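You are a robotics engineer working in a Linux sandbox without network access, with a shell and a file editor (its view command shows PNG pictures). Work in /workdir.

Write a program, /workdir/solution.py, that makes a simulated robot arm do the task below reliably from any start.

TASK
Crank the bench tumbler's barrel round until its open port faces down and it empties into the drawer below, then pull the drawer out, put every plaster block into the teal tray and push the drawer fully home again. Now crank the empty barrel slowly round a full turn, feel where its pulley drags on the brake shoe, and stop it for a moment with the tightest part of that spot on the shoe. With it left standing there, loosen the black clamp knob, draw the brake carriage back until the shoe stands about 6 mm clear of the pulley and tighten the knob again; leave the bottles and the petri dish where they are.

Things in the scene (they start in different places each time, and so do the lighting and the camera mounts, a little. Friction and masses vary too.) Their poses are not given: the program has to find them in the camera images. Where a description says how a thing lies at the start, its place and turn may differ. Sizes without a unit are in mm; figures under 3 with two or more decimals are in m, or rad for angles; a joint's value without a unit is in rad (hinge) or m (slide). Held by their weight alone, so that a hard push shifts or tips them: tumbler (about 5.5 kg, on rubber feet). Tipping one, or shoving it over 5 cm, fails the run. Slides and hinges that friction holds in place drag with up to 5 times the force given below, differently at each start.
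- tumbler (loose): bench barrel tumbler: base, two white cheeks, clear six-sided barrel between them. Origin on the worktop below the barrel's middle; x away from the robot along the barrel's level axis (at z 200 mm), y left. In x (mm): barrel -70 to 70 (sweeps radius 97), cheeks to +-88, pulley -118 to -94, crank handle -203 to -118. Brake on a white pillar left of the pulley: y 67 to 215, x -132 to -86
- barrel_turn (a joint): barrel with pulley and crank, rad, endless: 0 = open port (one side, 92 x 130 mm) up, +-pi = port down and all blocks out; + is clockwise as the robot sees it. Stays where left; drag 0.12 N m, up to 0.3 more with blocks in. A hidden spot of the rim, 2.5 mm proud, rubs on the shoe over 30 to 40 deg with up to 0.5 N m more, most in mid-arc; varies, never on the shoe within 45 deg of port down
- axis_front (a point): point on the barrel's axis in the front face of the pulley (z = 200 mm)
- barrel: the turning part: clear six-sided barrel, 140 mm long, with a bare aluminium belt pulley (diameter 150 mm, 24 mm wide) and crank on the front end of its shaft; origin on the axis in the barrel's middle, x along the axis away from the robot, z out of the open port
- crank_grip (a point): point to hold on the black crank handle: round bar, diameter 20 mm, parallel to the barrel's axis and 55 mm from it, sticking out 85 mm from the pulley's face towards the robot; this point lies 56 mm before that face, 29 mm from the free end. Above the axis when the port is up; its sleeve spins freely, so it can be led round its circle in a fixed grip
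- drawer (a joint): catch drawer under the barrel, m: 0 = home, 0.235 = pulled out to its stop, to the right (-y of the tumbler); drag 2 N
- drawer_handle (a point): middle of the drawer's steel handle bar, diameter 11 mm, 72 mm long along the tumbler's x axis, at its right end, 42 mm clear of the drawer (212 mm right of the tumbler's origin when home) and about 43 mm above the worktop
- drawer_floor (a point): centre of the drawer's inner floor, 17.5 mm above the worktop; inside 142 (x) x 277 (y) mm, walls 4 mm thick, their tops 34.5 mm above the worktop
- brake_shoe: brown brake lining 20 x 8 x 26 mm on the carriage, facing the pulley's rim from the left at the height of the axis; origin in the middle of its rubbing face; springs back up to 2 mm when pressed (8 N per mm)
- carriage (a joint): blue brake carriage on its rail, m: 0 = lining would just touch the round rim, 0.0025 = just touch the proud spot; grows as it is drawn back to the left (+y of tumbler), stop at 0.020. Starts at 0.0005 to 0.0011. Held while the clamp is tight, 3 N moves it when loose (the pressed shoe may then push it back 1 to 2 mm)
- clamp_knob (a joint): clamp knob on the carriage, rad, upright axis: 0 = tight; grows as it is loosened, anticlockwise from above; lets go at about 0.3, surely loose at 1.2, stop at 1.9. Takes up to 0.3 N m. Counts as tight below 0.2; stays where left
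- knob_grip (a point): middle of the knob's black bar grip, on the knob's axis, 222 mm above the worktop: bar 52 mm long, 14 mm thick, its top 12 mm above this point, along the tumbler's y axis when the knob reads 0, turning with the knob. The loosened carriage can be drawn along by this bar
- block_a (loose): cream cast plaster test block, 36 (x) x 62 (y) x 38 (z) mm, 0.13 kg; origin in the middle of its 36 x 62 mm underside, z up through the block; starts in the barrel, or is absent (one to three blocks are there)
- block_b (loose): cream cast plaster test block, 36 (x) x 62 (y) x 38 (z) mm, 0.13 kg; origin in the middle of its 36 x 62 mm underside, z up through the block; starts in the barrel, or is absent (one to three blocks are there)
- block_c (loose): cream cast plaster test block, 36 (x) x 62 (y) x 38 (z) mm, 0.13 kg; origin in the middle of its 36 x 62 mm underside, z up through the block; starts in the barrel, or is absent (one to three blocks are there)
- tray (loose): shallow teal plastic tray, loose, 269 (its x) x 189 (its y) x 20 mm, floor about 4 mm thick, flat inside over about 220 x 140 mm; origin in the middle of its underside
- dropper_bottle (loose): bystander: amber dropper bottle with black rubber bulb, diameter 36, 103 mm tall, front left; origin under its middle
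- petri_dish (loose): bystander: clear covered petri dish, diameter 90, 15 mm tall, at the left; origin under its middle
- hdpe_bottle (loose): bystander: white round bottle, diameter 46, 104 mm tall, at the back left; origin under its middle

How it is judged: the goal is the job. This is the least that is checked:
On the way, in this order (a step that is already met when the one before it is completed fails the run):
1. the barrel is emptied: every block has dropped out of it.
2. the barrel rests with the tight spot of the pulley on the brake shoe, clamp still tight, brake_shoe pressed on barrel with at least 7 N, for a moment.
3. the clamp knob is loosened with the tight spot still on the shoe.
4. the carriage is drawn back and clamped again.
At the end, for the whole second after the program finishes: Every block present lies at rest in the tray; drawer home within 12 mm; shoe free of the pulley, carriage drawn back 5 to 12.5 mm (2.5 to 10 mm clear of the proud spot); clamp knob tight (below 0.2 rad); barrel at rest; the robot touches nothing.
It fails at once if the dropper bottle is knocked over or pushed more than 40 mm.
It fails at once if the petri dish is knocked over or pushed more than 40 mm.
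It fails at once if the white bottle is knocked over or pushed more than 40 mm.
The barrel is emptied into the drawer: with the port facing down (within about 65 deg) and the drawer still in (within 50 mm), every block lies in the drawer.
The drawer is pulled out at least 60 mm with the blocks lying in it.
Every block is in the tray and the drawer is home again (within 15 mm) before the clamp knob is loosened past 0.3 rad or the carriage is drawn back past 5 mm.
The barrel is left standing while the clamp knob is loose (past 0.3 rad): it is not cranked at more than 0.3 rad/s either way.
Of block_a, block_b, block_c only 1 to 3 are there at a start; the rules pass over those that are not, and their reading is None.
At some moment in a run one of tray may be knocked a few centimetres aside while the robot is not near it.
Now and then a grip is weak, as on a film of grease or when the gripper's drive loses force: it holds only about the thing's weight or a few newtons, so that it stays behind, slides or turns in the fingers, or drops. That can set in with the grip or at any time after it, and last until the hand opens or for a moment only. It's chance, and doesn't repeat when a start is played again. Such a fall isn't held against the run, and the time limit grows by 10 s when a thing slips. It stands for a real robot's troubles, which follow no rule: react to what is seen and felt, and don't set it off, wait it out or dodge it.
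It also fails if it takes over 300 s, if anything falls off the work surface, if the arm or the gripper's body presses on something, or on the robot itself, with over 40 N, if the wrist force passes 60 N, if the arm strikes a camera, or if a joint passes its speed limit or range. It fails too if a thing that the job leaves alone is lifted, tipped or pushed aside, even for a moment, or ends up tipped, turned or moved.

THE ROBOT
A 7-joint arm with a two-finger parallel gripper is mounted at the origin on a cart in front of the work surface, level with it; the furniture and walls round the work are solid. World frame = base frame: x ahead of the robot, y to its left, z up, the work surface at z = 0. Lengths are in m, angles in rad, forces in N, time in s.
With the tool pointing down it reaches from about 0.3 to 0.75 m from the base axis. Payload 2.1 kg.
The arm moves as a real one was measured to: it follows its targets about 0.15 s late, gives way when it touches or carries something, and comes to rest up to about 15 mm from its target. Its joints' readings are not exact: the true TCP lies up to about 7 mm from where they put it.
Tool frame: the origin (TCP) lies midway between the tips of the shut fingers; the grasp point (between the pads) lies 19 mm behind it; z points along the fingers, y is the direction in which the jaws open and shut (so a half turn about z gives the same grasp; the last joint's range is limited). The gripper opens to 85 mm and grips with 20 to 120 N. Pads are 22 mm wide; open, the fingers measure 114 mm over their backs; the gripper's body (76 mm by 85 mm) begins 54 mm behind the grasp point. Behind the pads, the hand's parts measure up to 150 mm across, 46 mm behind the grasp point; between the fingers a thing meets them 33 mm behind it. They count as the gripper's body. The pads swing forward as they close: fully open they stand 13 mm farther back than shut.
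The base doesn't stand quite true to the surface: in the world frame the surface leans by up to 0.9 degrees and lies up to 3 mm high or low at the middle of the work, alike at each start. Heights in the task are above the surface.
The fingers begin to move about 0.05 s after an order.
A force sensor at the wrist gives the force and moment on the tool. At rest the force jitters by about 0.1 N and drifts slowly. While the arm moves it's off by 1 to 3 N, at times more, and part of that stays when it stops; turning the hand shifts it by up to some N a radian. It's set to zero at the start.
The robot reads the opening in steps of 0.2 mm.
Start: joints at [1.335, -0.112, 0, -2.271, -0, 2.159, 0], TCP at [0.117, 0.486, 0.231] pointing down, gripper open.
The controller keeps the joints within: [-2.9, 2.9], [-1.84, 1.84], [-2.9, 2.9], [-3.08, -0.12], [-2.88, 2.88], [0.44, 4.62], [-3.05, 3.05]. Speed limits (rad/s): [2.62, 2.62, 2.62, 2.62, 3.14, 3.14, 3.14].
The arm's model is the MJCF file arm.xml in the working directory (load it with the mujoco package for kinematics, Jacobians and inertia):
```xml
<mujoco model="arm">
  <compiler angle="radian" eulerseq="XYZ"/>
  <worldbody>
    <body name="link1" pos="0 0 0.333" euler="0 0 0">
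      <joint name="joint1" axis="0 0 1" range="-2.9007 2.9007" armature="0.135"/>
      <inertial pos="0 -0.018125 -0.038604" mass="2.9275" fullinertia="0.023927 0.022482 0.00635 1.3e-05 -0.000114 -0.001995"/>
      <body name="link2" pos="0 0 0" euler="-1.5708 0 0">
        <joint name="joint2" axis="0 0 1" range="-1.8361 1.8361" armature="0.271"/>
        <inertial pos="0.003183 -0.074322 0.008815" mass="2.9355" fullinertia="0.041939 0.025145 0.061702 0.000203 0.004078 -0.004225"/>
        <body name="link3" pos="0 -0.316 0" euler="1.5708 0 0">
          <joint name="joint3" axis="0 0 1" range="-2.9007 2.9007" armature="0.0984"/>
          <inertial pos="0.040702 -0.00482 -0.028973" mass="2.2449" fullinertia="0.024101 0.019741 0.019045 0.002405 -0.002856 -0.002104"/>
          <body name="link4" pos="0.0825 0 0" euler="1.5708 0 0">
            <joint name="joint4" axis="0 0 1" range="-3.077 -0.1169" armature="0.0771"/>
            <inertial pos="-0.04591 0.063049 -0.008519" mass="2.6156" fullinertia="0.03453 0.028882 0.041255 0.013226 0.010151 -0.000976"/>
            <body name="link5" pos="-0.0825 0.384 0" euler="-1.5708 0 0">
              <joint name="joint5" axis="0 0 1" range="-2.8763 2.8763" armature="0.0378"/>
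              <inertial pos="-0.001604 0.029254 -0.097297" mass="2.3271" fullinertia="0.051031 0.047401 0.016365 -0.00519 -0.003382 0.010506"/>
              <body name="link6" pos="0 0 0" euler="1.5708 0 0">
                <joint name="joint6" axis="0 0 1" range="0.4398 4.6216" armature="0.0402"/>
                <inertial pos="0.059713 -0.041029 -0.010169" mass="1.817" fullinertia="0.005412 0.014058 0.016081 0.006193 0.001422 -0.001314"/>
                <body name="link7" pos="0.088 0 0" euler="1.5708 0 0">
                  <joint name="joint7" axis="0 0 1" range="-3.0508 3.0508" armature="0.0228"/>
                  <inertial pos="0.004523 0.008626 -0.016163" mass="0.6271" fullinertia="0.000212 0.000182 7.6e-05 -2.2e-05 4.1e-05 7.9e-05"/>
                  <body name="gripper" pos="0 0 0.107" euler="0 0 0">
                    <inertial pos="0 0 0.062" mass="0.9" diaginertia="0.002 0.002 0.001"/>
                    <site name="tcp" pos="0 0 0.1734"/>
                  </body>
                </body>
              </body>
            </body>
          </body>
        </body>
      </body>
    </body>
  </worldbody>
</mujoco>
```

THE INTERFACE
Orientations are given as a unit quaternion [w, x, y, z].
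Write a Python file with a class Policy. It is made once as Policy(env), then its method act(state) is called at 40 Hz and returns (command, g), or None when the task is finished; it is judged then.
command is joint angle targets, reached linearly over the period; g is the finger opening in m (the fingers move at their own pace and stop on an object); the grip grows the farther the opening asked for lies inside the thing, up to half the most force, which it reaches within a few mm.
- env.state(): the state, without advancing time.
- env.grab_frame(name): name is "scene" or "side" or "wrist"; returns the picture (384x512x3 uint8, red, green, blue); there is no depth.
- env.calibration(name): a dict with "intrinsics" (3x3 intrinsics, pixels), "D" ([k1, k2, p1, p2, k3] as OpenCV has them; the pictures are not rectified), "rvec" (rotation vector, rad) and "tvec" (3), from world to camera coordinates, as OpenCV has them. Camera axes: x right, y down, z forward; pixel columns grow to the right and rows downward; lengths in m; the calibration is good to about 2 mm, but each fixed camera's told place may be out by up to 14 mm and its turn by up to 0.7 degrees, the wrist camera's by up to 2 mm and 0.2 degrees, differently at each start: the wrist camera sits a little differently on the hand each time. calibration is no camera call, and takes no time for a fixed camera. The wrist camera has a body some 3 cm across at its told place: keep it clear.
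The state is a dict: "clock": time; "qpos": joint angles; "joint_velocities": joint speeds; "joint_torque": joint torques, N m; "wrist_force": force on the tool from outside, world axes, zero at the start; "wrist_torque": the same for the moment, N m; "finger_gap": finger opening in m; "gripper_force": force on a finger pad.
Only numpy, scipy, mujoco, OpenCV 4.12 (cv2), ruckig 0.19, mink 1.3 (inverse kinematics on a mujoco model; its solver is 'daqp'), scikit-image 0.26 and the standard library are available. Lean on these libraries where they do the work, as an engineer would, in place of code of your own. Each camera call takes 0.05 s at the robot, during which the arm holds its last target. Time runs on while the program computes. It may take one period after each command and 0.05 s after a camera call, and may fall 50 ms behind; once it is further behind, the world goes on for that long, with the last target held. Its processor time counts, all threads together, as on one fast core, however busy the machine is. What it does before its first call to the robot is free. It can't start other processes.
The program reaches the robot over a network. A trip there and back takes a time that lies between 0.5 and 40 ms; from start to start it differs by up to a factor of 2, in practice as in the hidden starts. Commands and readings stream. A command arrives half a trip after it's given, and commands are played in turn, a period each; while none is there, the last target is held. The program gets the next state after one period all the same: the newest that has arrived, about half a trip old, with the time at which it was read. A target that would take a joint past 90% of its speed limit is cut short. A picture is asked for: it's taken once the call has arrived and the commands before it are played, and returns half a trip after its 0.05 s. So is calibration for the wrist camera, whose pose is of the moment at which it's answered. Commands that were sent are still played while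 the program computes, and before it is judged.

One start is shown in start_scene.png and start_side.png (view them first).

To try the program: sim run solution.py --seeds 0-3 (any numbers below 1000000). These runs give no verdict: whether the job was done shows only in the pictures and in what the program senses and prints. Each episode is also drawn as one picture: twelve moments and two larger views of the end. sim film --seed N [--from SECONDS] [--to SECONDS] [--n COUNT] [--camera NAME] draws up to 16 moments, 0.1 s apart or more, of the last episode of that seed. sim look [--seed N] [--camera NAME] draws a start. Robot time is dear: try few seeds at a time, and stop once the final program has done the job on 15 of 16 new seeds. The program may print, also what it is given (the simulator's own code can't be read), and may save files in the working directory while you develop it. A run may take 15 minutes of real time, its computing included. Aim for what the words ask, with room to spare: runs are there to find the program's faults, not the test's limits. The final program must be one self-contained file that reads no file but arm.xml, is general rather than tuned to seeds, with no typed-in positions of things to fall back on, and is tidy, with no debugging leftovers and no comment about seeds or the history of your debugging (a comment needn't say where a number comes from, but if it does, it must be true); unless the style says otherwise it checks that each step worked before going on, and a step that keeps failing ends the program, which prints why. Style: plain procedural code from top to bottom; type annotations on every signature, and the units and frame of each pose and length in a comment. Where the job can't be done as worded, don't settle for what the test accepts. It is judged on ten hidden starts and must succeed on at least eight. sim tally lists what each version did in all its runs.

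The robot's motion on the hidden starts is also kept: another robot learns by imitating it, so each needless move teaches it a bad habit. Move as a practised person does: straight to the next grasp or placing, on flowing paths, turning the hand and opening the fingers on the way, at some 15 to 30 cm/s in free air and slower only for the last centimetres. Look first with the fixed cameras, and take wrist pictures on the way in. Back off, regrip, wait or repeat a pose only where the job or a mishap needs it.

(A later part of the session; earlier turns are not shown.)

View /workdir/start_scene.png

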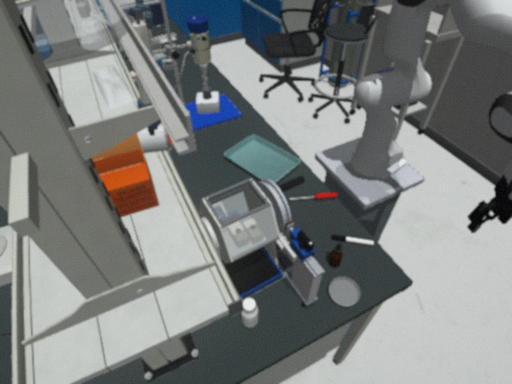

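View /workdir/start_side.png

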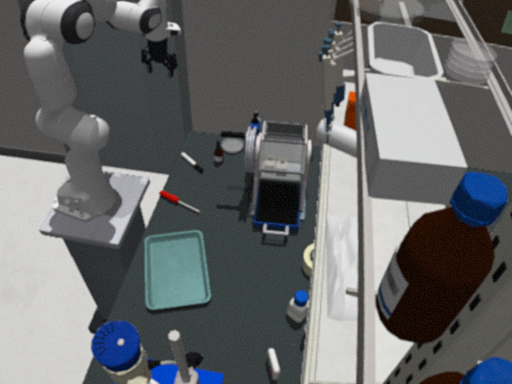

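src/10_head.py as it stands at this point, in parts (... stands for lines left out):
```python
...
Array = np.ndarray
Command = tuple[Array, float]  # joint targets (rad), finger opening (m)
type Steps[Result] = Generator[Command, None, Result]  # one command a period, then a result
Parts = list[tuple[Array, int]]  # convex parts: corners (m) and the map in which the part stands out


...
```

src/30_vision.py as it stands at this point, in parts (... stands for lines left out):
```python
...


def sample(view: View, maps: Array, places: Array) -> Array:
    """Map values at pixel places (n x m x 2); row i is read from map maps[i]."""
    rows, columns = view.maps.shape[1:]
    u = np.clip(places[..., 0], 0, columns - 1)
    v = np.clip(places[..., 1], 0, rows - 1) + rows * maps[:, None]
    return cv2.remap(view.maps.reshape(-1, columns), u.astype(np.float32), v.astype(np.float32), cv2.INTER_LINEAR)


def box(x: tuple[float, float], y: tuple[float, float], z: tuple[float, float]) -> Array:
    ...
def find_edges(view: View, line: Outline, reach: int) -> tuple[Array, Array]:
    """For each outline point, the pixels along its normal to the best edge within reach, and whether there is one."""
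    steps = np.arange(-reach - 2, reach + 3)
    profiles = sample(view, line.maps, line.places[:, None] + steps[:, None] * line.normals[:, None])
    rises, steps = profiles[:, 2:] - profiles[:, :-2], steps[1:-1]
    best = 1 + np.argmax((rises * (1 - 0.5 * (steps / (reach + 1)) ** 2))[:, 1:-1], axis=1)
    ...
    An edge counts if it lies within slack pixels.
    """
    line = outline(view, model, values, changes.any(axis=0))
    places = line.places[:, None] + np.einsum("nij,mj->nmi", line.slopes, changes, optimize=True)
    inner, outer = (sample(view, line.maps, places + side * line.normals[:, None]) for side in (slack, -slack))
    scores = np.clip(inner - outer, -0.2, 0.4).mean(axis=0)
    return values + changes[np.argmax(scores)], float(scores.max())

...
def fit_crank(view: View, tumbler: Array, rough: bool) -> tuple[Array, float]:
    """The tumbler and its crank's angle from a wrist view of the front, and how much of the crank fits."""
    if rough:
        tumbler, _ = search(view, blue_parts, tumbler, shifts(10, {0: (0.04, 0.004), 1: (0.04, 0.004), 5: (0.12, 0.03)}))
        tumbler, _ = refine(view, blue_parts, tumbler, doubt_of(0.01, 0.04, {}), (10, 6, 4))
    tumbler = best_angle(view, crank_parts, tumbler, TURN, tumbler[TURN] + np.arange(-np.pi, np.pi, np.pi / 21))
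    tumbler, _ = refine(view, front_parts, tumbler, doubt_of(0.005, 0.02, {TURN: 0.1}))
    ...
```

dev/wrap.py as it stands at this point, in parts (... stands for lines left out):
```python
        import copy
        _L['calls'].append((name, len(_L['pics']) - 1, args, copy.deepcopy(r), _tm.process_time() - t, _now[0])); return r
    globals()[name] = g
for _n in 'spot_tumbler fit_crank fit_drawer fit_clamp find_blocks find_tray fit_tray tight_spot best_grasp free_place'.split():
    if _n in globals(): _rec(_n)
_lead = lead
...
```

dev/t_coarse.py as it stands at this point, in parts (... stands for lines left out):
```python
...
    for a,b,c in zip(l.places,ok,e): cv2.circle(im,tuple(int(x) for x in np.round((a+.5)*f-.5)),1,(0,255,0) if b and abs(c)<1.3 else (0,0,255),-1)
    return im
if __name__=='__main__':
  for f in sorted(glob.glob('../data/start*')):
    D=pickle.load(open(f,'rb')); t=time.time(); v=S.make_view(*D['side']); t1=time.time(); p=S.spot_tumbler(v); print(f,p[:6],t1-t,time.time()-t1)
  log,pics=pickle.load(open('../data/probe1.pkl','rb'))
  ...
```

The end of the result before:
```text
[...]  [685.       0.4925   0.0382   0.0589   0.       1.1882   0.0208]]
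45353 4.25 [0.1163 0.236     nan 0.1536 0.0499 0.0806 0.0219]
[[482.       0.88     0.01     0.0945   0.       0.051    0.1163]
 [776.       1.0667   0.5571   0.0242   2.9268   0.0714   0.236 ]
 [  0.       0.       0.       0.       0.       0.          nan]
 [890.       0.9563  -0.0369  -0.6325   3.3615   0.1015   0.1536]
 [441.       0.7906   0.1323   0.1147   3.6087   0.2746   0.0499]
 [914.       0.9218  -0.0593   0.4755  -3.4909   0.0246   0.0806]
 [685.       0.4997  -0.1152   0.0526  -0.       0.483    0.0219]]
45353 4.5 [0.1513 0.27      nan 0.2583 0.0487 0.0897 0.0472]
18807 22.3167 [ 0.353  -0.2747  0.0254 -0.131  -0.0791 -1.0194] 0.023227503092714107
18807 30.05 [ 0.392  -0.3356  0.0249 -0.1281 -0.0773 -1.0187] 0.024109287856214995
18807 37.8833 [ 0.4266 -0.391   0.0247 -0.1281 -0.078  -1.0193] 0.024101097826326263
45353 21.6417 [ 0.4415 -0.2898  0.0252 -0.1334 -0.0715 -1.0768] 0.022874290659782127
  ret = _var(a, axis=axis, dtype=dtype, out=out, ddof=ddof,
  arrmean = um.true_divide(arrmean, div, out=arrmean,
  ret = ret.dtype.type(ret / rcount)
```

```bash
cd /workdir/dev; python -c "
from show import *
D=pickle.load(open('../data/start_02d4352a.pkl','rb')); ims=[]
for n in ('side','scene'):
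  c=D[n][1]; im=cv2.resize(D[n][0][:,:,::-1],None,fx=3,fy=3,interpolation=cv2.INTER_CUBIC)
  for (x,z),col in (((.767,.36),(0,0,255)),((.767,.32),(0,255,0)),((.78,.68),(255,0,255))):
    for y in np.arange(-.5,.36,.05):
      u=(proj(c,[x,y,z])[0]+.5)*3
      if abs(u).max()<3000: cv2.circle(im,(int(u[0]),int(u[1])),5 if abs(y)<.01 else 3,col,-1)
  ims.append(im[:,700:1300] if n=='side' else im[:,:900])
cv2.imwrite('/tmp/a.png',np.hstack(ims))
"
```

View /tmp/a.png

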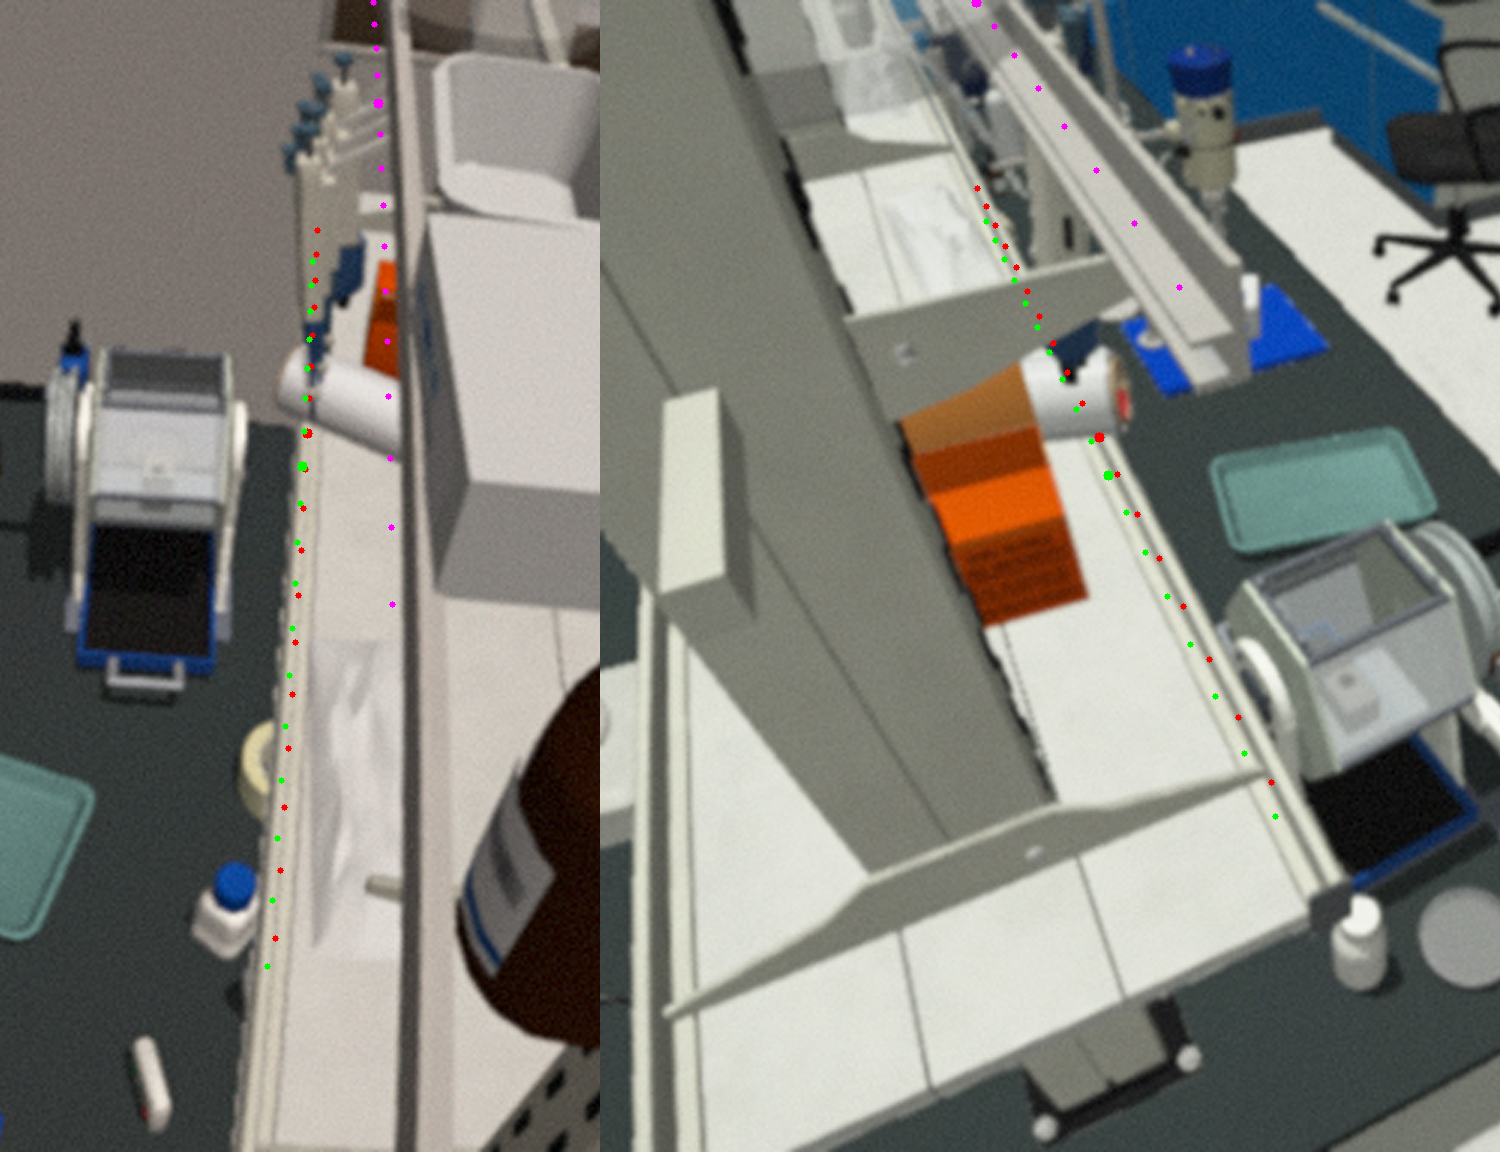

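```bash
cd /workdir; python - <<'E'
p='src/20_arm.py'; s=open(p).read()
s=s.replace("[0.85, 1.0, 0.6, 0.9, 0.75, 0.9, 0.47]","[0.83, 1.02, 0.6, 0.92, 0.77, 0.9, 0.48]")
s=s.replace("JOINT_SAG = np.array([0, -1.3, 0, 0.9, 0.06, 0.1, 0])  # N m of weight that the arm does not hold by itself","SAG = 2.6  # N of weight at the flange that the arm does not hold by itself")
s=s.replace("JOINT_FRICTION * robot.sliding + JOINT_SAG","JOINT_FRICTION * robot.sliding + SAG * flange[2]")
s=s.replace('''    speed = (joints - past[-1]) / PERIOD
    acceleration = (joints - past[-1] - past[-2] + past[-3]) / (2 * PERIOD ** 2)
''','''    acceleration = np.clip((joints - 2 * past[-1] + past[-2]) / PERIOD ** 2, -8, 8)
    speed = (joints - past[-1]) / PERIOD + acceleration * PERIOD / 2
''')
s=s.replace("legs: tuple[tuple[Array, float], ...]","legs: list[Leg]").replace("along legs of (hand pose, m/s); each leg begins","along legs; each leg begins")
a=s.index('def move('); b=s.index('def set_fingers')
s=s[:a]+'''def move(robot: Robot, legs: list[Leg], opening: float | None = None) -> Steps[None]:
    """Flow through free air along legs; the fingers go to opening (m) once the first 5 cm are behind."""
    start = robot.pose
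    for pose in route(start, legs):
        if opening is not None and np.linalg.norm(pose[:3] - start[:3]) > 0.05:
            robot.opening = opening
        yield drive(robot, pose)


def give_way(robot: Robot) -> Steps[None]:
    """Stop pressing on whatever the hand has met."""
    start, rest = robot.pose, felt_pose(robot)
    for share in np.linspace(0.25, 1, 4):
        yield drive(robot, start + share * (rest - start), np.zeros(6))


def move_guarded(robot: Robot, legs: list[Leg], limit: float) -> Steps[bool]:
    """Move along legs, but give way at a force above limit (N); tell whether the way was free."""
    for pose in route(robot.pose, legs):
        if np.linalg.norm(felt_load(robot)[:3]) > limit:
            yield from give_way(robot)
            return False
        yield drive(robot, pose)
    return True


def settle(robot: Robot) -> Steps[None]:
    """Let the free hand catch up with its plan, for 0.4 s at most, and zero the load on it."""
    loads = []
    while len(loads) < DELAY or (len(loads) < 16 and np.linalg.norm((felt_pose(robot) - robot.pose)[:3]) > 0.003):
        yield drive(robot, robot.pose)
        loads.append(felt_load(robot))
    robot.tare = robot.tare + np.mean(loads[-3:], axis=0)


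'''+s[b:]
s=s.replace('''         limit: float, stray: float) -> Steps[Stroke]:''','''         stray: float, seat: float = np.inf) -> Steps[Stroke]:''')
s=s.replace('''speed is in that unit a second. The stroke ends
    early if the finger gap changes, the force passes limit (N) or the hand strays (m) off the guide.
''','''speed is in that unit a second. The stroke is
    broken off if the finger gap changes, the force grows too large or the hand strays (m) off the guide. Close to
    the goal, a drag that exceeds the usual by seat (N) means that the part has reached its stop.
''')
s=s.replace("> limit:\n            trouble","> MOST_EFFORT:\n            trouble").replace("-limit, limit)","-MOST_EFFORT, MOST_EFFORT)")
s=s.replace('''        if period >= len(shares) and way * (goal - place) * scale < 0.0004:
            trouble = ""
            break
        lag = (aims[max(period - DELAY, 0)] - place) * scale
''','''        short = way * (goal - place) * scale  # m
        if (period >= len(shares) and short < 0.0004) or (short < 0.012 and drags[-1] > np.median(drags) + seat):
            trouble = ""
            break
        lag = (aims[max(period - DELAY, 0)] - place) * scale
        if period >= len(shares):
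            lag = way * max(short, 0.002)
''')
s=s.replace("# The arm behaves","MOST_EFFORT = 32.0  # N; the tumbler slides or tips at not much more\n# The arm behaves")
s=s.replace("MOST_EFFORT = 32.0  # N; the tumbler slides or tips at not much more","MOST_EFFORT = 32.0  # N on a led part")
open(p,'w').write(s)

p='src/10_head.py'; s=open(p).read()
s=s.replace("Parts = list","Leg = tuple[Array, float]  # a straight move: the hand pose at its end and its top speed (m/s)\nParts = list")
open(p,'w').write(s)

p='src/30_vision.py'; s=open(p).read()
s=s.replace('''    places = line.places[:, None] + np.einsum("nij,mj->nmi", line.slopes, changes, optimize=True)
    inner, outer = (sample(view, line.maps, places + side * line.normals[:, None]) for side in (slack, -slack))
''','''    moves = line.slopes.astype(np.float32) @ changes.T.astype(np.float32)  # pixels, points x 2 x changes
    inner, outer = (sample(view, line.maps, moves + (line.places + side * line.normals).astype(np.float32)[..., None])
                    for side in (slack, -slack))
''')
s=s.replace('''(n x m x 2); row i is read from map maps[i]."""
    rows, columns = view.maps.shape[1:]
    u = np.clip(places[..., 0], 0, columns - 1)
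    v = np.clip(places[..., 1], 0, rows - 1) + rows * maps[:, None]
    return cv2.remap(view.maps.reshape(-1, columns), u.astype(np.float32), v.astype(np.float32), cv2.INTER_LINEAR)
''','''(n x 2 x m); row i is read from map maps[i]."""
    rows, columns = view.maps.shape[1:]
    u = np.clip(places[:, 0], 0, columns - 1, dtype=np.float32)
    v = np.clip(places[:, 1], 0, rows - 1, dtype=np.float32) + np.float32(rows * maps[:, None])
    return cv2.remap(view.maps.reshape(-1, columns), u, v, cv2.INTER_LINEAR)
''')
s=s.replace("line.places[:, None] + steps[:, None] * line.normals[:, None])","line.places[..., None] + steps * line.normals[..., None])")
s=s.replace('''        tumbler, _ = search(view, blue_parts, tumbler, shifts(10, {0: (0.04, 0.004), 1: (0.04, 0.004), 5: (0.12, 0.03)}))
''','''        changes = shifts(10, {0: (0.04, 0.005), 1: (0.04, 0.005), 5: (0.105, 0.035)})
        tumbler, _ = search(view, blue_parts, tumbler, changes)
''')
open(p,'w').write(s)

p='src/40_blocks.py'; s=open(p).read()
a=s.index('def fixtures('); b=s.index('def floor_under')
s=s[:a]+'''def fixtures(tumbler: Array, tray: Array) -> list[Box]:
    """What the hand must keep clear of round the blocks: drawer, handle, barrel, tray rim and the bench's shelves."""
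    x, y = drawer_extent(tumbler)
    return [*walls(tumbler, x, y, 0.004, DRAWER_RIM), slab(tumbler, (-0.042, 0.042), (y[0] - 0.048, y[0]), 0.049),
            slab(tumbler, (-0.12, 0.09), (-0.097, 0.097), 0.3),
            *walls(tray, (-TRAY_HALF[0], TRAY_HALF[0]), (-TRAY_HALF[1], TRAY_HALF[1]), 0.015, TRAY_RIM),
            Box(np.array([SHELF_FRONT + 0.5, 0, SHELF_UNDERSIDE + 0.5, 0, 0, 0]), np.array([0.5, 1, 0.5]))]


def shelf_lean(x: float) -> float:
    """How far (rad) the wrist must lean towards the robot to miss the shelves, with the fingers at x (m, world)."""
    return float(np.clip(3 * (x - SHELF_FRONT + 0.14), 0, 0.4))


def in_drawer(points: Array, tumbler: Array) -> Array:
    """Which world points (m) lie over the drawer."""
    local, (x, y) = to_body(tumbler, points), drawer_extent(tumbler)
    return (np.abs(local[..., 0]) < x[1]) & (local[..., 1] > y[0]) & (local[..., 1] < y[1])


def in_tray(block: Array, tray: Array) -> bool:
    """Whether a block lies on the tray's floor, clear of its rim."""
    return bool(np.all(np.abs(to_body(tray, to_world(block, BLOCK_CORNERS))[:, :2]) < TRAY_HALF - 0.012))


'''+s[b:]
s=s.replace('''    local, (x, y) = to_body(tumbler, points), drawer_extent(tumbler)
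    in_drawer = (np.abs(local[..., 0]) < x[1]) & (local[..., 1] > y[0]) & (local[..., 1] < y[1])
    in_tray = np.all(np.abs(to_body(tray, points)[..., :2]) < TRAY_HALF, axis=-1)
    return points[..., 2] - local[..., 2] + np.where(in_drawer, DRAWER_FLOOR, TRAY_FLOOR * in_tray)
''','''    over_tray = np.all(np.abs(to_body(tray, points)[..., :2]) < TRAY_HALF, axis=-1)
    worktop = points[..., 2] - to_body(tumbler, points)[..., 2]
    return worktop + np.where(in_drawer(points, tumbler), DRAWER_FLOOR, TRAY_FLOOR * over_tray)
''')
s=s.replace("TRAY_HALF, TRAY_FLAT_HALF = np.array([0.1345, 0.0945]), np.array([0.11, 0.07])  # tray frame\nTRAY_FLOOR, TRAY_RIM = 0.004, 0.02",
"TRAY_HALF, TRAY_FLAT_HALF = np.array([0.1345, 0.0945]), np.array([0.11, 0.07])  # m, tray frame: rim, flat floor\nTRAY_FLOOR, TRAY_RIM = 0.004, 0.02  # m above the worktop\nSHELF_FRONT, SHELF_UNDERSIDE = 0.735, 0.31  # m, world x and z: the fixed shelves and what juts out of them")
s=s.replace("np.arange(low[0], high[0], 0.003), np.arange(low[1], high[1], 0.003)","np.arange(low[0], high[0], 0.0035), np.arange(low[1], high[1], 0.0035)")
s=s.replace("np.pi / 24)]","np.pi / 20)]").replace("np.pi / 16)]","np.pi / 14)]")
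s=s.replace('''        u, v = np.moveaxis(pixels(view, points).astype(np.float32), -1, 0)
        return cv2.remap(image, u, v, cv2.INTER_LINEAR, borderMode=cv2.BORDER_REPLICATE)''','''        places = cv2.perspectiveTransform(points.astype(np.float32), view.projection)
        return cv2.remap(image, places, None, cv2.INTER_LINEAR, borderMode=cv2.BORDER_REPLICATE)''')
a=s.index('def finger_points'); b=s.index('def tray_parts')
s=s[:a]+'''def fingertip(gap: float) -> float:
    """How far (m) the fingertips stand beyond the grasp point at a gap (m) between the pads."""
    return GRASP_DEPTH - 0.013 * (gap / FULLY_OPEN) ** 2


def hand_points(pose: Array, opening: float) -> Array:
    """World points (m) that outline the hand at a pose and an opening (m), its upper parts also after a lift."""
    pads = product((-0.011, 0, 0.011), opening / 2 + np.array([0, 0.007, 0.0145]),
                   fingertip(opening) - np.array([0, 0.012, 0.03]))
    knuckles = product((-0.018, 0, 0.018), (opening / 2 + 0.01, 0.055, 0.07), (-0.035, -0.05))
    finger = np.array([*pads, *knuckles])
    camera, wrist = box((-0.095, -0.06), (-0.03, 0.01), (-0.14, -0.11)), box((-0.05, 0.08), (-0.05, 0.08), (-0.21, -0.15))
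    points = pose[:3] + np.vstack([finger, finger * [1, -1, 1], camera, wrist]) @ tool_axes(pose).T
    return np.vstack([points, points[-len(camera) - len(wrist):] + [0, 0, 0.06]])


def best_grasp(blocks: list[Array], others: list[Box], tumbler: Array, tray: Array) -> Grasp:
    """The grasp from above, on any of the blocks, that leaves the hand most room and turns it least."""
    grasps, merits, owners = [], [], []
    for index, block in enumerate(blocks):
        axes = body_axes(block)
        top, floor = block[2] + np.abs(axes[2]) @ BLOCK_HALF, float(floor_under(block[:3], tumbler, tray))
        for side, flip in product(np.flatnonzero(np.abs(axes[2]) < 0.6), (1, -1)):
            width, yaw = 2 * BLOCK_HALF[side], np.arctan2(-flip * axes[0, side], flip * axes[1, side])
            if abs(yaw) > 1.9:
                continue
            across = np.array([np.cos(yaw), np.sin(yaw)])  # in the pads' plane
            lean = shelf_lean(block[0]) * across[0] * np.array([across[1], -across[0]])
            for margin, depth, slide in product((0.011, 0.006), (0.028, 0.018), (0, -0.006, 0.006)):
                height = max(top - depth, floor + 0.007) + fingertip(width)
                pose = np.r_[block[:2] + slide * across, height, lean, yaw]
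                grasps.append(Grasp(pose, width, width + 2 * margin, block))
                merits.append(0.6 * margin + 0.15 * depth - 0.3 * abs(slide) + 0.1 * top - 0.002 * abs(yaw)
                              - 0.01 * block[0])
                owners.append(index)
    points = np.array([hand_points(grasp.pose, grasp.opening) for grasp in grasps])
    rooms = [distance_to(obstacle, points).min(axis=1) for obstacle in others]
    rooms += [np.where(np.array(owners) == index, np.inf, distance_to(Box(block, BLOCK_HALF), points).min(axis=1))
              for index, block in enumerate(blocks)]
    return grasps[np.argmax(merits + 2 * np.minimum(np.min(rooms, axis=0), 0.007))]


'''+s[b:]
s=s.replace('''    """The tray: its rim, with rounded corners, over its smaller underside."""''','''    """The tray's rim, with its rounded corners."""''')
a=s.index('    doubt = np.array([0.01, 0.01, 0, 0, 0, 0.1])'); b=s.index('def free_place')
s=s[:a]+'''    doubt = np.array([0.01, 0.01, 0, 0, 0, 0.1])
    fits = [] if last is None else [refine(view, tray_parts, last, doubt, (5, 3))]
    if not fits or fits[0][1] < 0.65:
        rough, _ = match_from_above(view, view.maps[TEAL], TRAY_RIM, plate, 0.185, np.arange(0, np.pi, np.pi / 20))
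        fits.append(refine(view, tray_parts, rough, doubt))
    tray, support = max(fits, key=lambda fit: fit[1])
    if support < 0.2:
        raise Failure("the side camera does not show the tray")
    return tray


def drawer_room(tumbler: Array, tray: Array) -> tuple[float, float]:
    """How far (m) the drawer can come out before it meets the tray, and how far (m) the tray juts into its lane."""
    plate = np.array(list(product(*(np.linspace(-half, half, 41) for half in TRAY_HALF - 0.003), [0])))
    x, y, _ = to_body(tumbler, to_world(tray, plate)).T
    jut = x + DRAWER_HALF_WIDTH + 0.01
    front = np.where(np.abs(x) < 0.05, HANDLE[1], DRAWER_ENDS[0]) - 0.012
    return float(np.min((front - y)[jut > 0], initial=np.inf)), float(jut.max())


'''+s[b:]
s=s.replace('''    bare = sample(view, np.full(len(places), TEAL), pixels(view, to_world(tray, places[:, None] + patch))) > 0.35
''','''    seen = pixels(view, to_world(tray, places[:, None] + patch))
    bare = sample(view, np.full(len(places), TEAL), seen.transpose(0, 2, 1)) > 0.35
''')
open(p,'w').write(s)
E
cat > src/50_job.py <<'E'
# ---------------------------------------------------------------- the job

ATTEMPTS = 4  # tries at any one step
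LEAN = 0.2  # rad that the wrist leans towards the robot at the crank and at the drawer's handle
CARRY_HEIGHT = 0.12  # m, world z of the grasp point between drawer and tray
DRAWER_OUT, DRAWER_ENOUGH = 0.22, 0.17  # m: the usual pull, and the least that brings the blocks clear of the barrel
BARREL_CLEAR = -0.185  # m, tumbler y: the upright hand misses the barrel to the right of this
KNOB_LOOSE, KNOB_TIGHT = np.pi / 2, -0.02  # rad
KNOB_OPENING = 0.028  # m; wider fingers would meet the carriage's post
SHOE_GAP = 0.006  # m to be left between the shoe and the proud spot


def hand_at(tumbler: Array, point: Any, lean: float, yaw: float = 0.0) -> Array:
    """The hand pose with the grasp point at a point (m, tumbler frame), leaning back and turned from x (rad)."""
    heading = tumbler[5]
    return np.r_[to_world(tumbler, point), lean * np.sin(heading), -lean * np.cos(heading), heading + yaw]


def raised(pose: Array, height: float) -> Array:
    """The hand pose moved straight up or down to a height (m, world)."""
    return np.r_[pose[:2], height, pose[3:]]


def view_from(robot: Robot, way: list[Leg], pose: Array) -> Steps[View]:
    """Go by way of some legs to a hand pose, opening the fingers, and take a wrist picture there."""
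    yield from move(robot, [*way, (pose, FAST)], FULLY_OPEN)
    yield from settle(robot)
    return look(robot, "wrist")


def take(robot: Robot, pose: Array, width: float, opening: float) -> Steps[bool]:
    """Slide the fingers, open by opening (m), over a thing at a hand pose; tell whether they shut on its width (m)."""
    robot.opening = opening
    if not (yield from move_guarded(robot, [(backed(pose, 0.035), FAST), (pose, SLOW)], 10.0)):
        return False
    yield from settle(robot)
    gap = yield from set_fingers(robot, 0.0)
    return -0.006 < gap - width < 0.005


def let_go(robot: Robot, opening: float) -> Steps[list[Leg]]:
    """Open the fingers (m) and return the leg that draws them clear."""
    yield from set_fingers(robot, opening)
    return [(backed(robot.pose, 0.055), FAST)]


def crank_pose(tumbler: Array, turn: float) -> Array:
    """The hand pose that holds the crank handle at a turn (rad) of the barrel."""
    return hand_at(tumbler, round_axis(CRANK_GRIP, CRANK_RADIUS, turn), LEAN)


def grip_crank(robot: Robot, tumbler: Array, way: list[Leg], rough: bool) -> Steps[Array]:
    """Look at the crank on the way in, grip it and return the new estimate of the tumbler."""
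    for attempt in range(ATTEMPTS):
        _, y, z = round_axis(0, CRANK_RADIUS, tumbler[TURN] if attempt == 0 else 0.0)
        view = yield from view_from(robot, way, hand_at(tumbler, [-0.195, y + 0.015 * attempt, z + 0.1], LEAN))
        seen, support = fit_crank(view, tumbler, rough or attempt > 1)
        way = []
        if support > 0.35:
            tumbler = seen
            if (yield from take(robot, crank_pose(tumbler, tumbler[TURN]), CRANK_WIDTH, 0.05)):
                return tumbler
            print("The fingers missed the crank handle.")
            way = yield from let_go(robot, 0.05)
    raise Failure("the crank handle could not be found and gripped")


def turn_crank(robot: Robot, tumbler: Array, goal: float, speed: float) -> Steps[Stroke]:
    """Lead the gripped crank to a turn (rad) at a speed (rad/s) and note in the estimate where it stops."""
    stroke = yield from lead(robot, lambda turn: crank_pose(tumbler, turn), tumbler[TURN], goal, speed, 0.009)
    tumbler[TURN] = stroke.places[-1]
    return stroke


def empty_barrel(robot: Robot, tumbler: Array) -> Steps[tuple[Array, list[Leg]]]:
    """Crank the port down, clockwise so that the blocks slide out towards the drawer's handle."""
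    way = []
    for attempt in range(ATTEMPTS):
        tumbler = yield from grip_crank(robot, tumbler, way, rough=attempt == 0)
        tumbler[TURN] = wrapped(tumbler[TURN] - np.pi / 2) + np.pi / 2
        stroke = yield from turn_crank(robot, tumbler, np.pi, 1.3)
        way = yield from let_go(robot, 0.045)
        if not stroke.trouble:
            return tumbler, way
        print(f"Cranking the port down: {stroke.trouble}.")
    raise Failure("the barrel could not be cranked to port down")


@dataclass
class Bench:
    """What is known of the bench to the right of the barrel."""
    tumbler: Array  # the estimate that holds for the arm's posture there
    bias: Array  # m, world: added to a pose from the side camera, it gives the pose for the arm
    seen_tray: Array | None = None  # the tray's pose as the side camera has it


def watch_tray(robot: Robot, bench: Bench) -> tuple[Array, View]:
    """The tray's pose, and the side view that shows it; it may have been knocked aside since the last look."""
    view = look(robot, "side")
    bench.seen_tray = find_tray(view, bench.seen_tray)
    return bench.seen_tray + bench.bias, view


def draw_tray_aside(robot: Robot, bench: Bench, way: list[Leg], tray: Array, distance: float) -> Steps[list[Leg]]:
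    """Hook the shut fingers behind the tray's near wall and draw it a distance (m) out of the drawer's lane."""
    back = -body_axes(bench.tumbler)[:, 0] @ body_axes(tray)  # tray frame, as are the next three
    wall = int(np.argmax(np.abs(back[:2])))
    pull = back * [1, 1, 0] + 0.7 * np.sign(back[wall]) * np.eye(3)[wall]
    pull /= np.linalg.norm(pull)
    inside = pull * np.min((TRAY_FLAT_HALF - 0.015) / np.maximum(np.abs(pull[:2]), 1e-6))
    height = np.array([0, 0, TRAY_FLOOR + 0.006 + GRASP_DEPTH])
    start = np.r_[to_world(tray, inside + height), 0, 0, robot.pose[5]]
    end = np.r_[to_world(tray, inside + height + pull * (0.015 + distance / (pull @ back))), start[3:]]
    robot.opening, fingers_clear = robot.opening, raised(start, start[2] + 0.04)
    yield from move(robot, [*way, (fingers_clear, FAST)], 0.0)
    yield from move_guarded(robot, [(start, SLOW), (end, 0.12)], 15.0)
    yield from settle(robot)
    return [(raised(robot.pose, 0.09), FAST)]


def handle_pose(tumbler: Array, out: float) -> Array:
    """The hand pose that holds the drawer's handle, with the drawer out by this much (m)."""
    return hand_at(tumbler, HANDLE + [0, -out, 0.005], max(LEAN, shelf_lean(tumbler[0])))


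def see_drawer(robot: Robot, bench: Bench, way: list[Leg], pose: Array) -> Steps[View]:
    """Look at the drawer from a hand pose and bring the estimate up to date."""
    view = yield from view_from(robot, way, pose)
    for reach in (0.016, 0.06):
        seen, support = fit_drawer(view, bench.tumbler, reach)
        if support > 0.25:
            bench.tumbler = seen
            return view
    raise Failure("the drawer is not where it should be")


def slide_drawer(robot: Robot, bench: Bench, way: list[Leg], goal: float) -> Steps[list[Leg]]:
    """Take the drawer by its handle and slide it to goal (m out); at 0 it is pushed on until it is felt to seat."""
    for _ in range(ATTEMPTS):
        was_home = bench.tumbler[DRAWER] == 0
        yield from see_drawer(robot, bench, way, backed(handle_pose(bench.tumbler, bench.tumbler[DRAWER]), 0.09))
        tumbler = bench.tumbler
        if was_home:  # so the slide that was seen is the error of the estimate
            tumbler[:3], tumbler[DRAWER] = to_world(tumbler, [0, -tumbler[DRAWER], 0]), 0
        trouble = "the fingers missed the handle"
        if (yield from take(robot, handle_pose(tumbler, tumbler[DRAWER]), HANDLE_WIDTH, 0.036)):
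            aim, seat = (goal, np.inf) if goal > 0 else (-0.006, 6.0)
            stroke = yield from lead(robot, lambda out: handle_pose(tumbler, out), tumbler[DRAWER], aim, 0.17, 0.014, seat)
            tumbler[DRAWER], trouble = stroke.places[-1], stroke.trouble
        way = yield from let_go(robot, 0.036)
        if not trouble:
            return way
        print(f"Sliding the drawer: {trouble}.")
    raise Failure("the drawer could not be slid")


def open_drawer(robot: Robot, bench: Bench, way: list[Leg], enough: float) -> Steps[list[Leg]]:
    """Pull the drawer out, by enough (m) at least, without running it into the tray."""
    for _ in range(ATTEMPTS):
        tray, _ = watch_tray(robot, bench)
        travel, jut = drawer_room(bench.tumbler, tray)
        if travel >= enough:
            return (yield from slide_drawer(robot, bench, way, max(enough, min(travel, DRAWER_OUT))))
        way = yield from draw_tray_aside(robot, bench, way, tray, jut + 0.02)
    raise Failure("the tray stays in the drawer's way")


def deliver(robot: Robot, bench: Bench, grasp: Grasp) -> Steps[bool]:
    """Carry the gripped block to a free place in the tray and feel it down; tell whether it stayed in the hand."""
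    tray, view = watch_tray(robot, bench)
    place = to_world(tray, free_place(view, bench.seen_tray))
    axes = body_axes(grasp.block)
    length = axes[:, 1] if abs(axes[2, 1]) < 0.8 else tool_axes(grasp.pose)[:, 1]
    yaw = wrapped(grasp.pose[5] + tray[5] + np.pi / 2 - np.arctan2(length[1], length[0]), np.pi)
    spin = Rotation.from_euler("z", yaw - grasp.pose[5])
    hold = spin.apply(grasp.pose[:3] - grasp.block[:3]) + [0, 0, np.abs(axes[2]) @ BLOCK_HALF]
    down = np.r_[place + hold, spin.apply([*grasp.pose[3:5], 0])[:2], yaw]
    legs = [(raised(grasp.pose, CARRY_HEIGHT), FAST), (raised(down, CARRY_HEIGHT), FAST),
            (raised(down, down[2] + 0.009), FAST), (raised(down, down[2] - 0.008), 0.025)]
    for pose in route(robot.pose, legs):
        step = pose - robot.pose
        if robot.state["finger_gap"] < 0.028:
            for share in np.linspace(1, 0, 8):
                yield drive(robot, robot.pose + share * step * [1, 1, step[2] > 0, 1, 1, 1])
            return False
        landing = np.linalg.norm(pose[:2] - down[:2]) < 0.01 and pose[2] < down[2] + 0.05
        if landing and felt_load(robot)[2] > (3.0 if step[2] > -0.001 else 8.0):
            yield from give_way(robot)
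            break
        yield drive(robot, pose)
    return robot.state["finger_gap"] > 0.028


def blocks_in_drawer(robot: Robot, bench: Bench, way: list[Leg]) -> Steps[list[Array]]:
    """Look into the open drawer from above and return the poses of the blocks in it."""
    middle = hand_at(bench.tumbler, [0.012, -0.05 - bench.tumbler[DRAWER], 0.02], max(0.1, shelf_lean(bench.tumbler[0])))
    view = yield from see_drawer(robot, bench, way, backed(middle, 0.17))
    region = to_world(bench.tumbler, box(*drawer_extent(bench.tumbler), (DRAWER_FLOOR, DRAWER_RIM)))
    return [block for block, _ in find_blocks(view, region, bench.tumbler, bench.seen_tray + bench.bias)]


def blocks_near(robot: Robot, bench: Bench, way: list[Leg], spot: Array) -> Steps[list[Array]]:
    """Look round the spot (m, world) where a block fell and return the poses of the blocks there."""
    x, y, _ = to_body(bench.tumbler, spot)
    for height, span in ((0.26, 0.14), (0.36, 0.2)):
        view = yield from view_from(robot, way, hand_at(bench.tumbler, [min(x, -0.03), min(y, BARREL_CLEAR), height], 0.1))
        tray, _ = watch_tray(robot, bench)
        region = to_world(bench.tumbler, box((x - span, x + span), (y - span, min(y + span, -0.1)), (0, 0.04)))
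        blocks = [block for block, support in find_blocks(view, region, bench.tumbler, tray) if support > 0.35]
        if blocks:
            return blocks
        way = []
    raise Failure("a dropped block is nowhere to be seen")


def clear_drawer(robot: Robot, bench: Bench, way: list[Leg]) -> Steps[list[Leg]]:
    """Put every block from the open drawer into the tray, and any that falls on the way as well."""
    fallen, first = None, True  # fallen: where (m, world) a block was lost outside the drawer
    for _ in range(3 + 3 * ATTEMPTS):
        if fallen is None:
            blocks = yield from blocks_in_drawer(robot, bench, way)
        else:
            blocks = yield from blocks_near(robot, bench, way, fallen)
        tray, way = bench.seen_tray + bench.bias, []
        wanted = [block for block in blocks if not in_tray(block, tray)]
        if not wanted and first:
            raise Failure("no block has come out into the drawer")
        if not wanted and fallen is None:
            return way
        last_one, fallen, first = fallen is None and len(wanted) == 1, None, False
        if not wanted:
            continue
        short = max(to_body(bench.tumbler, block[:3])[1] for block in wanted) - BARREL_CLEAR
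        if short > 0.005 and bench.tumbler[DRAWER] < DRAWER_STOP - 0.015:
            way = yield from open_drawer(robot, bench, way, min(bench.tumbler[DRAWER] + short + 0.02, DRAWER_STOP - 0.005))
            continue
        others = fixtures(bench.tumbler, tray) + [Box(block, BLOCK_HALF) for block in blocks if in_tray(block, tray)]
        grasp = best_grasp(wanted, others, bench.tumbler, tray)
        delivered = (yield from take(robot, grasp.pose, grasp.width, grasp.opening)) and (yield from deliver(robot, bench, grasp))
        if not delivered:
            print("A block did not stay in the hand.")
            fallen = None if in_drawer(robot.pose[:3], bench.tumbler) and robot.pose[2] < 0.09 else robot.pose[:3]
        if robot.pose[2] < 0.09:
            yield from set_fingers(robot, min(grasp.width + 0.014, grasp.opening))
        way = [(raised(robot.pose, max(robot.pose[2], CARRY_HEIGHT - 0.02)), FAST)]
        if delivered and last_one:
            return way
    raise Failure("the blocks could not all be put into the tray")


def tight_spot(stroke: Stroke) -> tuple[float, float, float]:
    """From a full turn: the turn (rad) in the middle of the tight spot, the drag (N) elsewhere and the rise (N) there."""
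    order = np.argsort(stroke.places)
    turns = np.arange(stroke.places.min() + 0.05, stroke.places.max() - 0.05, 0.005)
    drags = gaussian_filter1d(np.interp(turns, stroke.places[order], stroke.drags[order]), 10)
    away = np.abs(turns - turns[np.argmax(gaussian_filter1d(drags, 20))])
    usual = float(np.median(drags[(away > 0.4) & (away < 1.0)]))
    rise = float(drags[away < 0.2].max() - usual)
    weights = np.clip(drags - usual - 0.2 * rise, 0, 0.5 * rise) * (away < 0.45)
    return float(turns @ weights / max(weights.sum(), 1e-9)), usual, rise


def feel_and_stop(robot: Robot, tumbler: Array) -> Steps[str]:
    """With the crank in hand: feel the drag over one slow turn and go the short way to its peak. Returns any trouble."""
    start = tumbler[TURN]
    stroke = yield from turn_crank(robot, tumbler, start + 2 * np.pi, 0.6)
    if stroke.trouble:
        return stroke.trouble
    spot, usual, rise = tight_spot(stroke)
    if rise < 2.5:
        return "no tight spot was felt"
    stroke = yield from turn_crank(robot, tumbler, tumbler[TURN] + wrapped(spot - tumbler[TURN]), 0.8)
    if stroke.trouble:
        return stroke.trouble
    if np.median(stroke.drags[-5:]) < usual + 0.7 * rise:
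        return "the tight spot was not felt again"
    for _ in range(round(0.5 / PERIOD)):
        yield drive(robot, robot.pose, np.zeros(6))
    return ""


def stop_on_tight_spot(robot: Robot, tumbler: Array, way: list[Leg]) -> Steps[Array]:
    """Leave the barrel standing with its tight spot on the shoe, the fingers open round the crank."""
    for _ in range(ATTEMPTS):
        tumbler = yield from grip_crank(robot, tumbler, way, rough=False)
        trouble = yield from feel_and_stop(robot, tumbler)
        way = yield from let_go(robot, 0.045)
        if not trouble:
            return tumbler
        print(f"Feeling for the tight spot: {trouble}.")
    raise Failure("the barrel could not be stopped on its tight spot")


def knob_pose(tumbler: Array, axis: Array, knob: float, off_centre: float = 0.0) -> Array:
    """The hand pose that holds the knob's bar at a turn (rad), by its top so that the fingers miss the hub.

    axis is the knob's place (m, tumbler frame); off_centre (m) is how far along the bar the hand has it.
    """
    return hand_at(tumbler, axis + [-off_centre * np.sin(knob), off_centre * np.cos(knob), 0.013], 0.0, knob - np.pi / 2)


def work_clamp(robot: Robot, tumbler: Array, travel: float) -> Steps[str]:
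    """With the knob in hand: loosen it, draw the carriage back by travel (m) and tighten it. Returns any trouble."""
    def hand() -> Array:
        return to_body(tumbler, felt_pose(robot)[:3]) - [0, 0, 0.013]

    def turn_knob(start: float, goal: float) -> Steps[Stroke]:
        return lead(robot, lambda turn: knob_pose(tumbler, axis, turn, off_centre), start, goal, 1.4, 0.01)

    knob, axis, off_centre = tumbler[KNOB], hand(), 0.0
    if abs(travel) > 0.001:
        if knob < KNOB_LOOSE - 0.2:
            stroke = yield from turn_knob(knob, KNOB_LOOSE)
            if stroke.trouble:
                return stroke.trouble
            # The rail holds the knob in x, so the hand's swerve in x tells how far off centre it has the bar.
            off_centre = (axis[0] - hand()[0]) / max(1 - np.sin(knob), 0.4)
            axis += off_centre * np.array([np.sin(knob), -np.cos(knob), 0])
            knob = stroke.places[-1]
        stroke = yield from lead(robot, lambda y: knob_pose(tumbler, np.r_[axis[0], y, axis[2]], knob, off_centre),
                                 hand()[1], axis[1] + travel + 0.0005 * np.sign(travel), 0.02, 0.01)
        print("knob", off_centre, axis, stroke.places[-1])
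        if stroke.trouble:
            return stroke.trouble
        axis[1] = hand()[1]
    return (yield from turn_knob(knob, KNOB_TIGHT)).trouble


def set_brake(robot: Robot, tumbler: Array, way: list[Leg]) -> Steps[None]:
    """Set the shoe clear of the proud spot, and check by eye that it is and that the knob is tight."""
    above = backed(knob_pose(tumbler, KNOB_GRIP + [0, 0.006, 0], 0.0), 0.075)
    for attempt in range(ATTEMPTS + 1):
        view = yield from view_from(robot, way, above)
        tumbler, support = fit_clamp(view, tumbler, touched=attempt > 0)
        if support < 0.25:
            raise Failure("the clamp knob is not where it should be")
        gap = tumbler[CARRIAGE] - PROUD
        if abs(gap - SHOE_GAP) < 0.0018 and tumbler[KNOB] < 0.1:
            print(f"Done: the shoe stands {1000 * gap:.1f} mm clear and the knob reads {tumbler[KNOB]:.2f} rad.")
            return
        if attempt == ATTEMPTS:
            break
        grip = knob_pose(tumbler, KNOB_GRIP + [0, tumbler[CARRIAGE], 0], tumbler[KNOB])
        trouble = "the fingers missed the knob"
        if (yield from take(robot, grip, KNOB_WIDTH, KNOB_OPENING)):
            trouble = yield from work_clamp(robot, tumbler, SHOE_GAP - gap)
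        if trouble:
            print(f"Setting the brake: {trouble}.")
        way = yield from let_go(robot, KNOB_OPENING)
    raise Failure("the brake carriage could not be set and clamped")


def run_job(robot: Robot) -> Steps[None]:
    """The whole job. A step hands the legs that take the hand clear on to the next, so that the path flows.

    The joint readings err differently in each posture, so the crank and the drawer each get their own estimate.
    """
    rough = spot_tumbler(look(robot, "side"))
    tumbler, way = yield from empty_barrel(robot, rough)

    drawer_end = [0, DRAWER_ENDS[0], 0]
    bench = Bench(tumbler.copy(), np.r_[(to_world(tumbler, drawer_end) - to_world(rough, drawer_end))[:2], 0, 0, 0, 0])
    corner = (hand_at(tumbler, [-0.17, BARREL_CLEAR, 0.2], LEAN), FAST)  # round the pulley and the barrel
    way = yield from open_drawer(robot, bench, [*way, corner], DRAWER_ENOUGH)
    way = yield from clear_drawer(robot, bench, way)
    way = yield from slide_drawer(robot, bench, way, 0.0)

    tumbler = yield from stop_on_tight_spot(robot, tumbler, [*way, corner])
    _, y, _ = round_axis(0, CRANK_RADIUS, tumbler[TURN])
    yield from set_brake(robot, tumbler, [(hand_at(tumbler, [-0.185, y, 0.31], 0.1), FAST)])  # over the pulley


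E
sed -i 's/    robot.opening, fingers_clear = robot.opening, raised(start, start\[2\] + 0.04)\n//' src/50_job.py
python - <<'E'
p='/workdir/src/50_job.py'; s=open(p).read()
s=s.replace('''    robot.opening, fingers_clear = robot.opening, raised(start, start[2] + 0.04)
    yield from move(robot, [*way, (fingers_clear, FAST)], 0.0)
    yield from move_guarded(robot, [(start, SLOW), (end, 0.12)], 15.0)
''','''    yield from move(robot, [*way, (raised(start, start[2] + 0.035), FAST), (start, SLOW)], 0.0)
    yield from move_guarded(robot, [(end, 0.12)], 15.0)
''')
open(p,'w').write(s)
E
sed -i "s/ free_place'/ free_place drawer_room'/" dev/wrap.py; sh dev/build.sh; cd dev; python - <<'E'
from show import *
import time
for i in ('18807','45353'):
  L=load(i)
  for n,k,a,r,dt,t in L['calls']:
    if n in('fit_crank','find_blocks','spot_tumbler','find_tray','free_place'):
      v=S.make_view(*L['pics'][k][1:3]); t0=time.time(); r2=getattr(S,n)(v,*a[1:]); t1=time.time(); print(n,round(t1-t0,3),r2)
      if n=='find_blocks': print(S.best_grasp([b for b,_ in r2],S.fixtures(*a[2:]),*a[2:]),time.time()-t1)
for f in sorted(glob.glob('../data/start*')):
    D=pickle.load(open(f,'rb')); v=S.make_view(*D['side']); print(S.drawer_room(S.spot_tumbler(v),S.find_tray(v,None)))
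E
```

```text
spot_tumbler 0.064 [ 0.593   0.069   0.      0.      0.     -0.      0.      0.      0.0008  0.    ]
fit_crank 0.172 (array([ 0.6043,  0.0457,  0.0036, -0.0028, -0.0006, -0.0394, -0.0708,  0.    ,  0.0008,  0.    ]), 0.7338709677419355)
find_tray 0.053 [ 0.3767 -0.3101  0.      0.      0.      2.0787]
find_blocks 0.082 [(array([ 0.5561, -0.2587,  0.0354, -0.0005, -0.0003, -0.0372]), 0.6571428571428571), (array([ 0.5965, -0.259 ,  0.0354, -0.0003, -0.    ,  0.007 ]), 0.3181818181818182), (array([ 0.6351, -0.2633,  0.0354, -0.0002, -0.    , -0.0186]), 0.5625)]
Grasp(pose=array([ 0.5561, -0.2587,  0.038 , -0.    , -0.    , -0.0372]), width=np.float64(0.062), opening=np.float64(0.08399999999999999), block=array([ 0.5561, -0.2587,  0.0354, -0.0005, -0.0003, -0.0372])) 0.03726816177368164
find_tray 0.005 [ 0.3813 -0.3082  0.      0.      0.      2.1212]
free_place 0.002 [0.068 0.    0.004]
find_blocks 0.022 [(array([ 0.6351, -0.2632,  0.0354, -0.0002, -0.0001, -0.0308]), 0.59375), (array([ 0.5544, -0.2581,  0.0354,  0.0002, -0.0008, -0.0106]), 0.7971014492753623)]
Grasp(pose=array([ 0.5544, -0.2581,  0.038 , -0.    , -0.    , -0.0106]), width=np.float64(0.062), opening=np.float64(0.08399999999999999), block=array([ 0.5544, -0.2581,  0.0354,  0.0002, -0.0008, -0.0106])) 0.023492097854614258
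find_tray 0.004 [ 0.3829 -0.309   0.      0.      0.      2.1224]
free_place 0.002 [-0.004  0.     0.004]
find_blocks 0.015 [(array([ 0.6351, -0.2633,  0.0354, -0.    , -0.0001, -0.0076]), 0.609375)]
Grasp(pose=array([ 0.6351, -0.2633,  0.038 , -0.0009, -0.1202, -0.0076]), width=np.float64(0.062), opening=np.float64(0.08399999999999999), block=array([ 0.6351, -0.2633,  0.0354, -0.    , -0.0001, -0.0076])) 0.012554645538330078
find_tray 0.055 [ 0.3839 -0.3107  0.      0.      0.      2.1361]
free_place 0.002 [-0.068  0.     0.004]
fit_crank 0.166 (array([ 0.604 ,  0.0493,  0.003 , -0.0056,  0.0002, -0.0311,  3.1136,  0.    ,  0.0008,  0.    ]), 0.5277777777777778)
spot_tumbler 0.056 [ 0.602   0.174   0.      0.      0.     -0.04    0.      0.      0.0008  0.    ]
fit_crank 0.167 (array([ 0.6204,  0.1597,  0.0037, -0.0041, -0.001 , -0.0708,  0.0182,  0.    ,  0.0008,  0.    ]), 0.7603305785123967)
find_tray 0.052 [ 0.4603 -0.3359  0.      0.      0.      2.066 ]
find_blocks 0.016 [(array([ 0.6437, -0.1084,  0.0364,  0.0002, -0.0001, -0.0401]), 0.7076923076923077)]
Grasp(pose=array([ 0.6437, -0.1084,  0.039 , -0.0058, -0.1458, -0.0401]), width=np.float64(0.062), opening=np.float64(0.08399999999999999), block=array([ 0.6437, -0.1084,  0.0364,  0.0002, -0.0001, -0.0401])) 0.013146638870239258
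find_tray 0.005 [ 0.4603 -0.3353  0.      0.      0.      2.0643]
free_place 0.002 [0.068 0.    0.004]
fit_crank 0.149 (array([ 0.6174,  0.1632,  0.0045, -0.0077, -0.0008, -0.0642,  3.0706,  0.    ,  0.0008,  0.    ]), 0.5136612021857924)
(0.1578606114967194, 0.1591249580207322)
(inf, -0.06211377121177946)
(inf, -0.03455771286534081)
(0.1289220194608455, 0.045534789180863434)
(0.15654964165286875, 0.11866526912943721)
(0.081469816791894, 0.025875745275153544)
(0.11049832353923697, 0.04576027265421417)
(0.01370134641859358, 0.052842030877083224)
```

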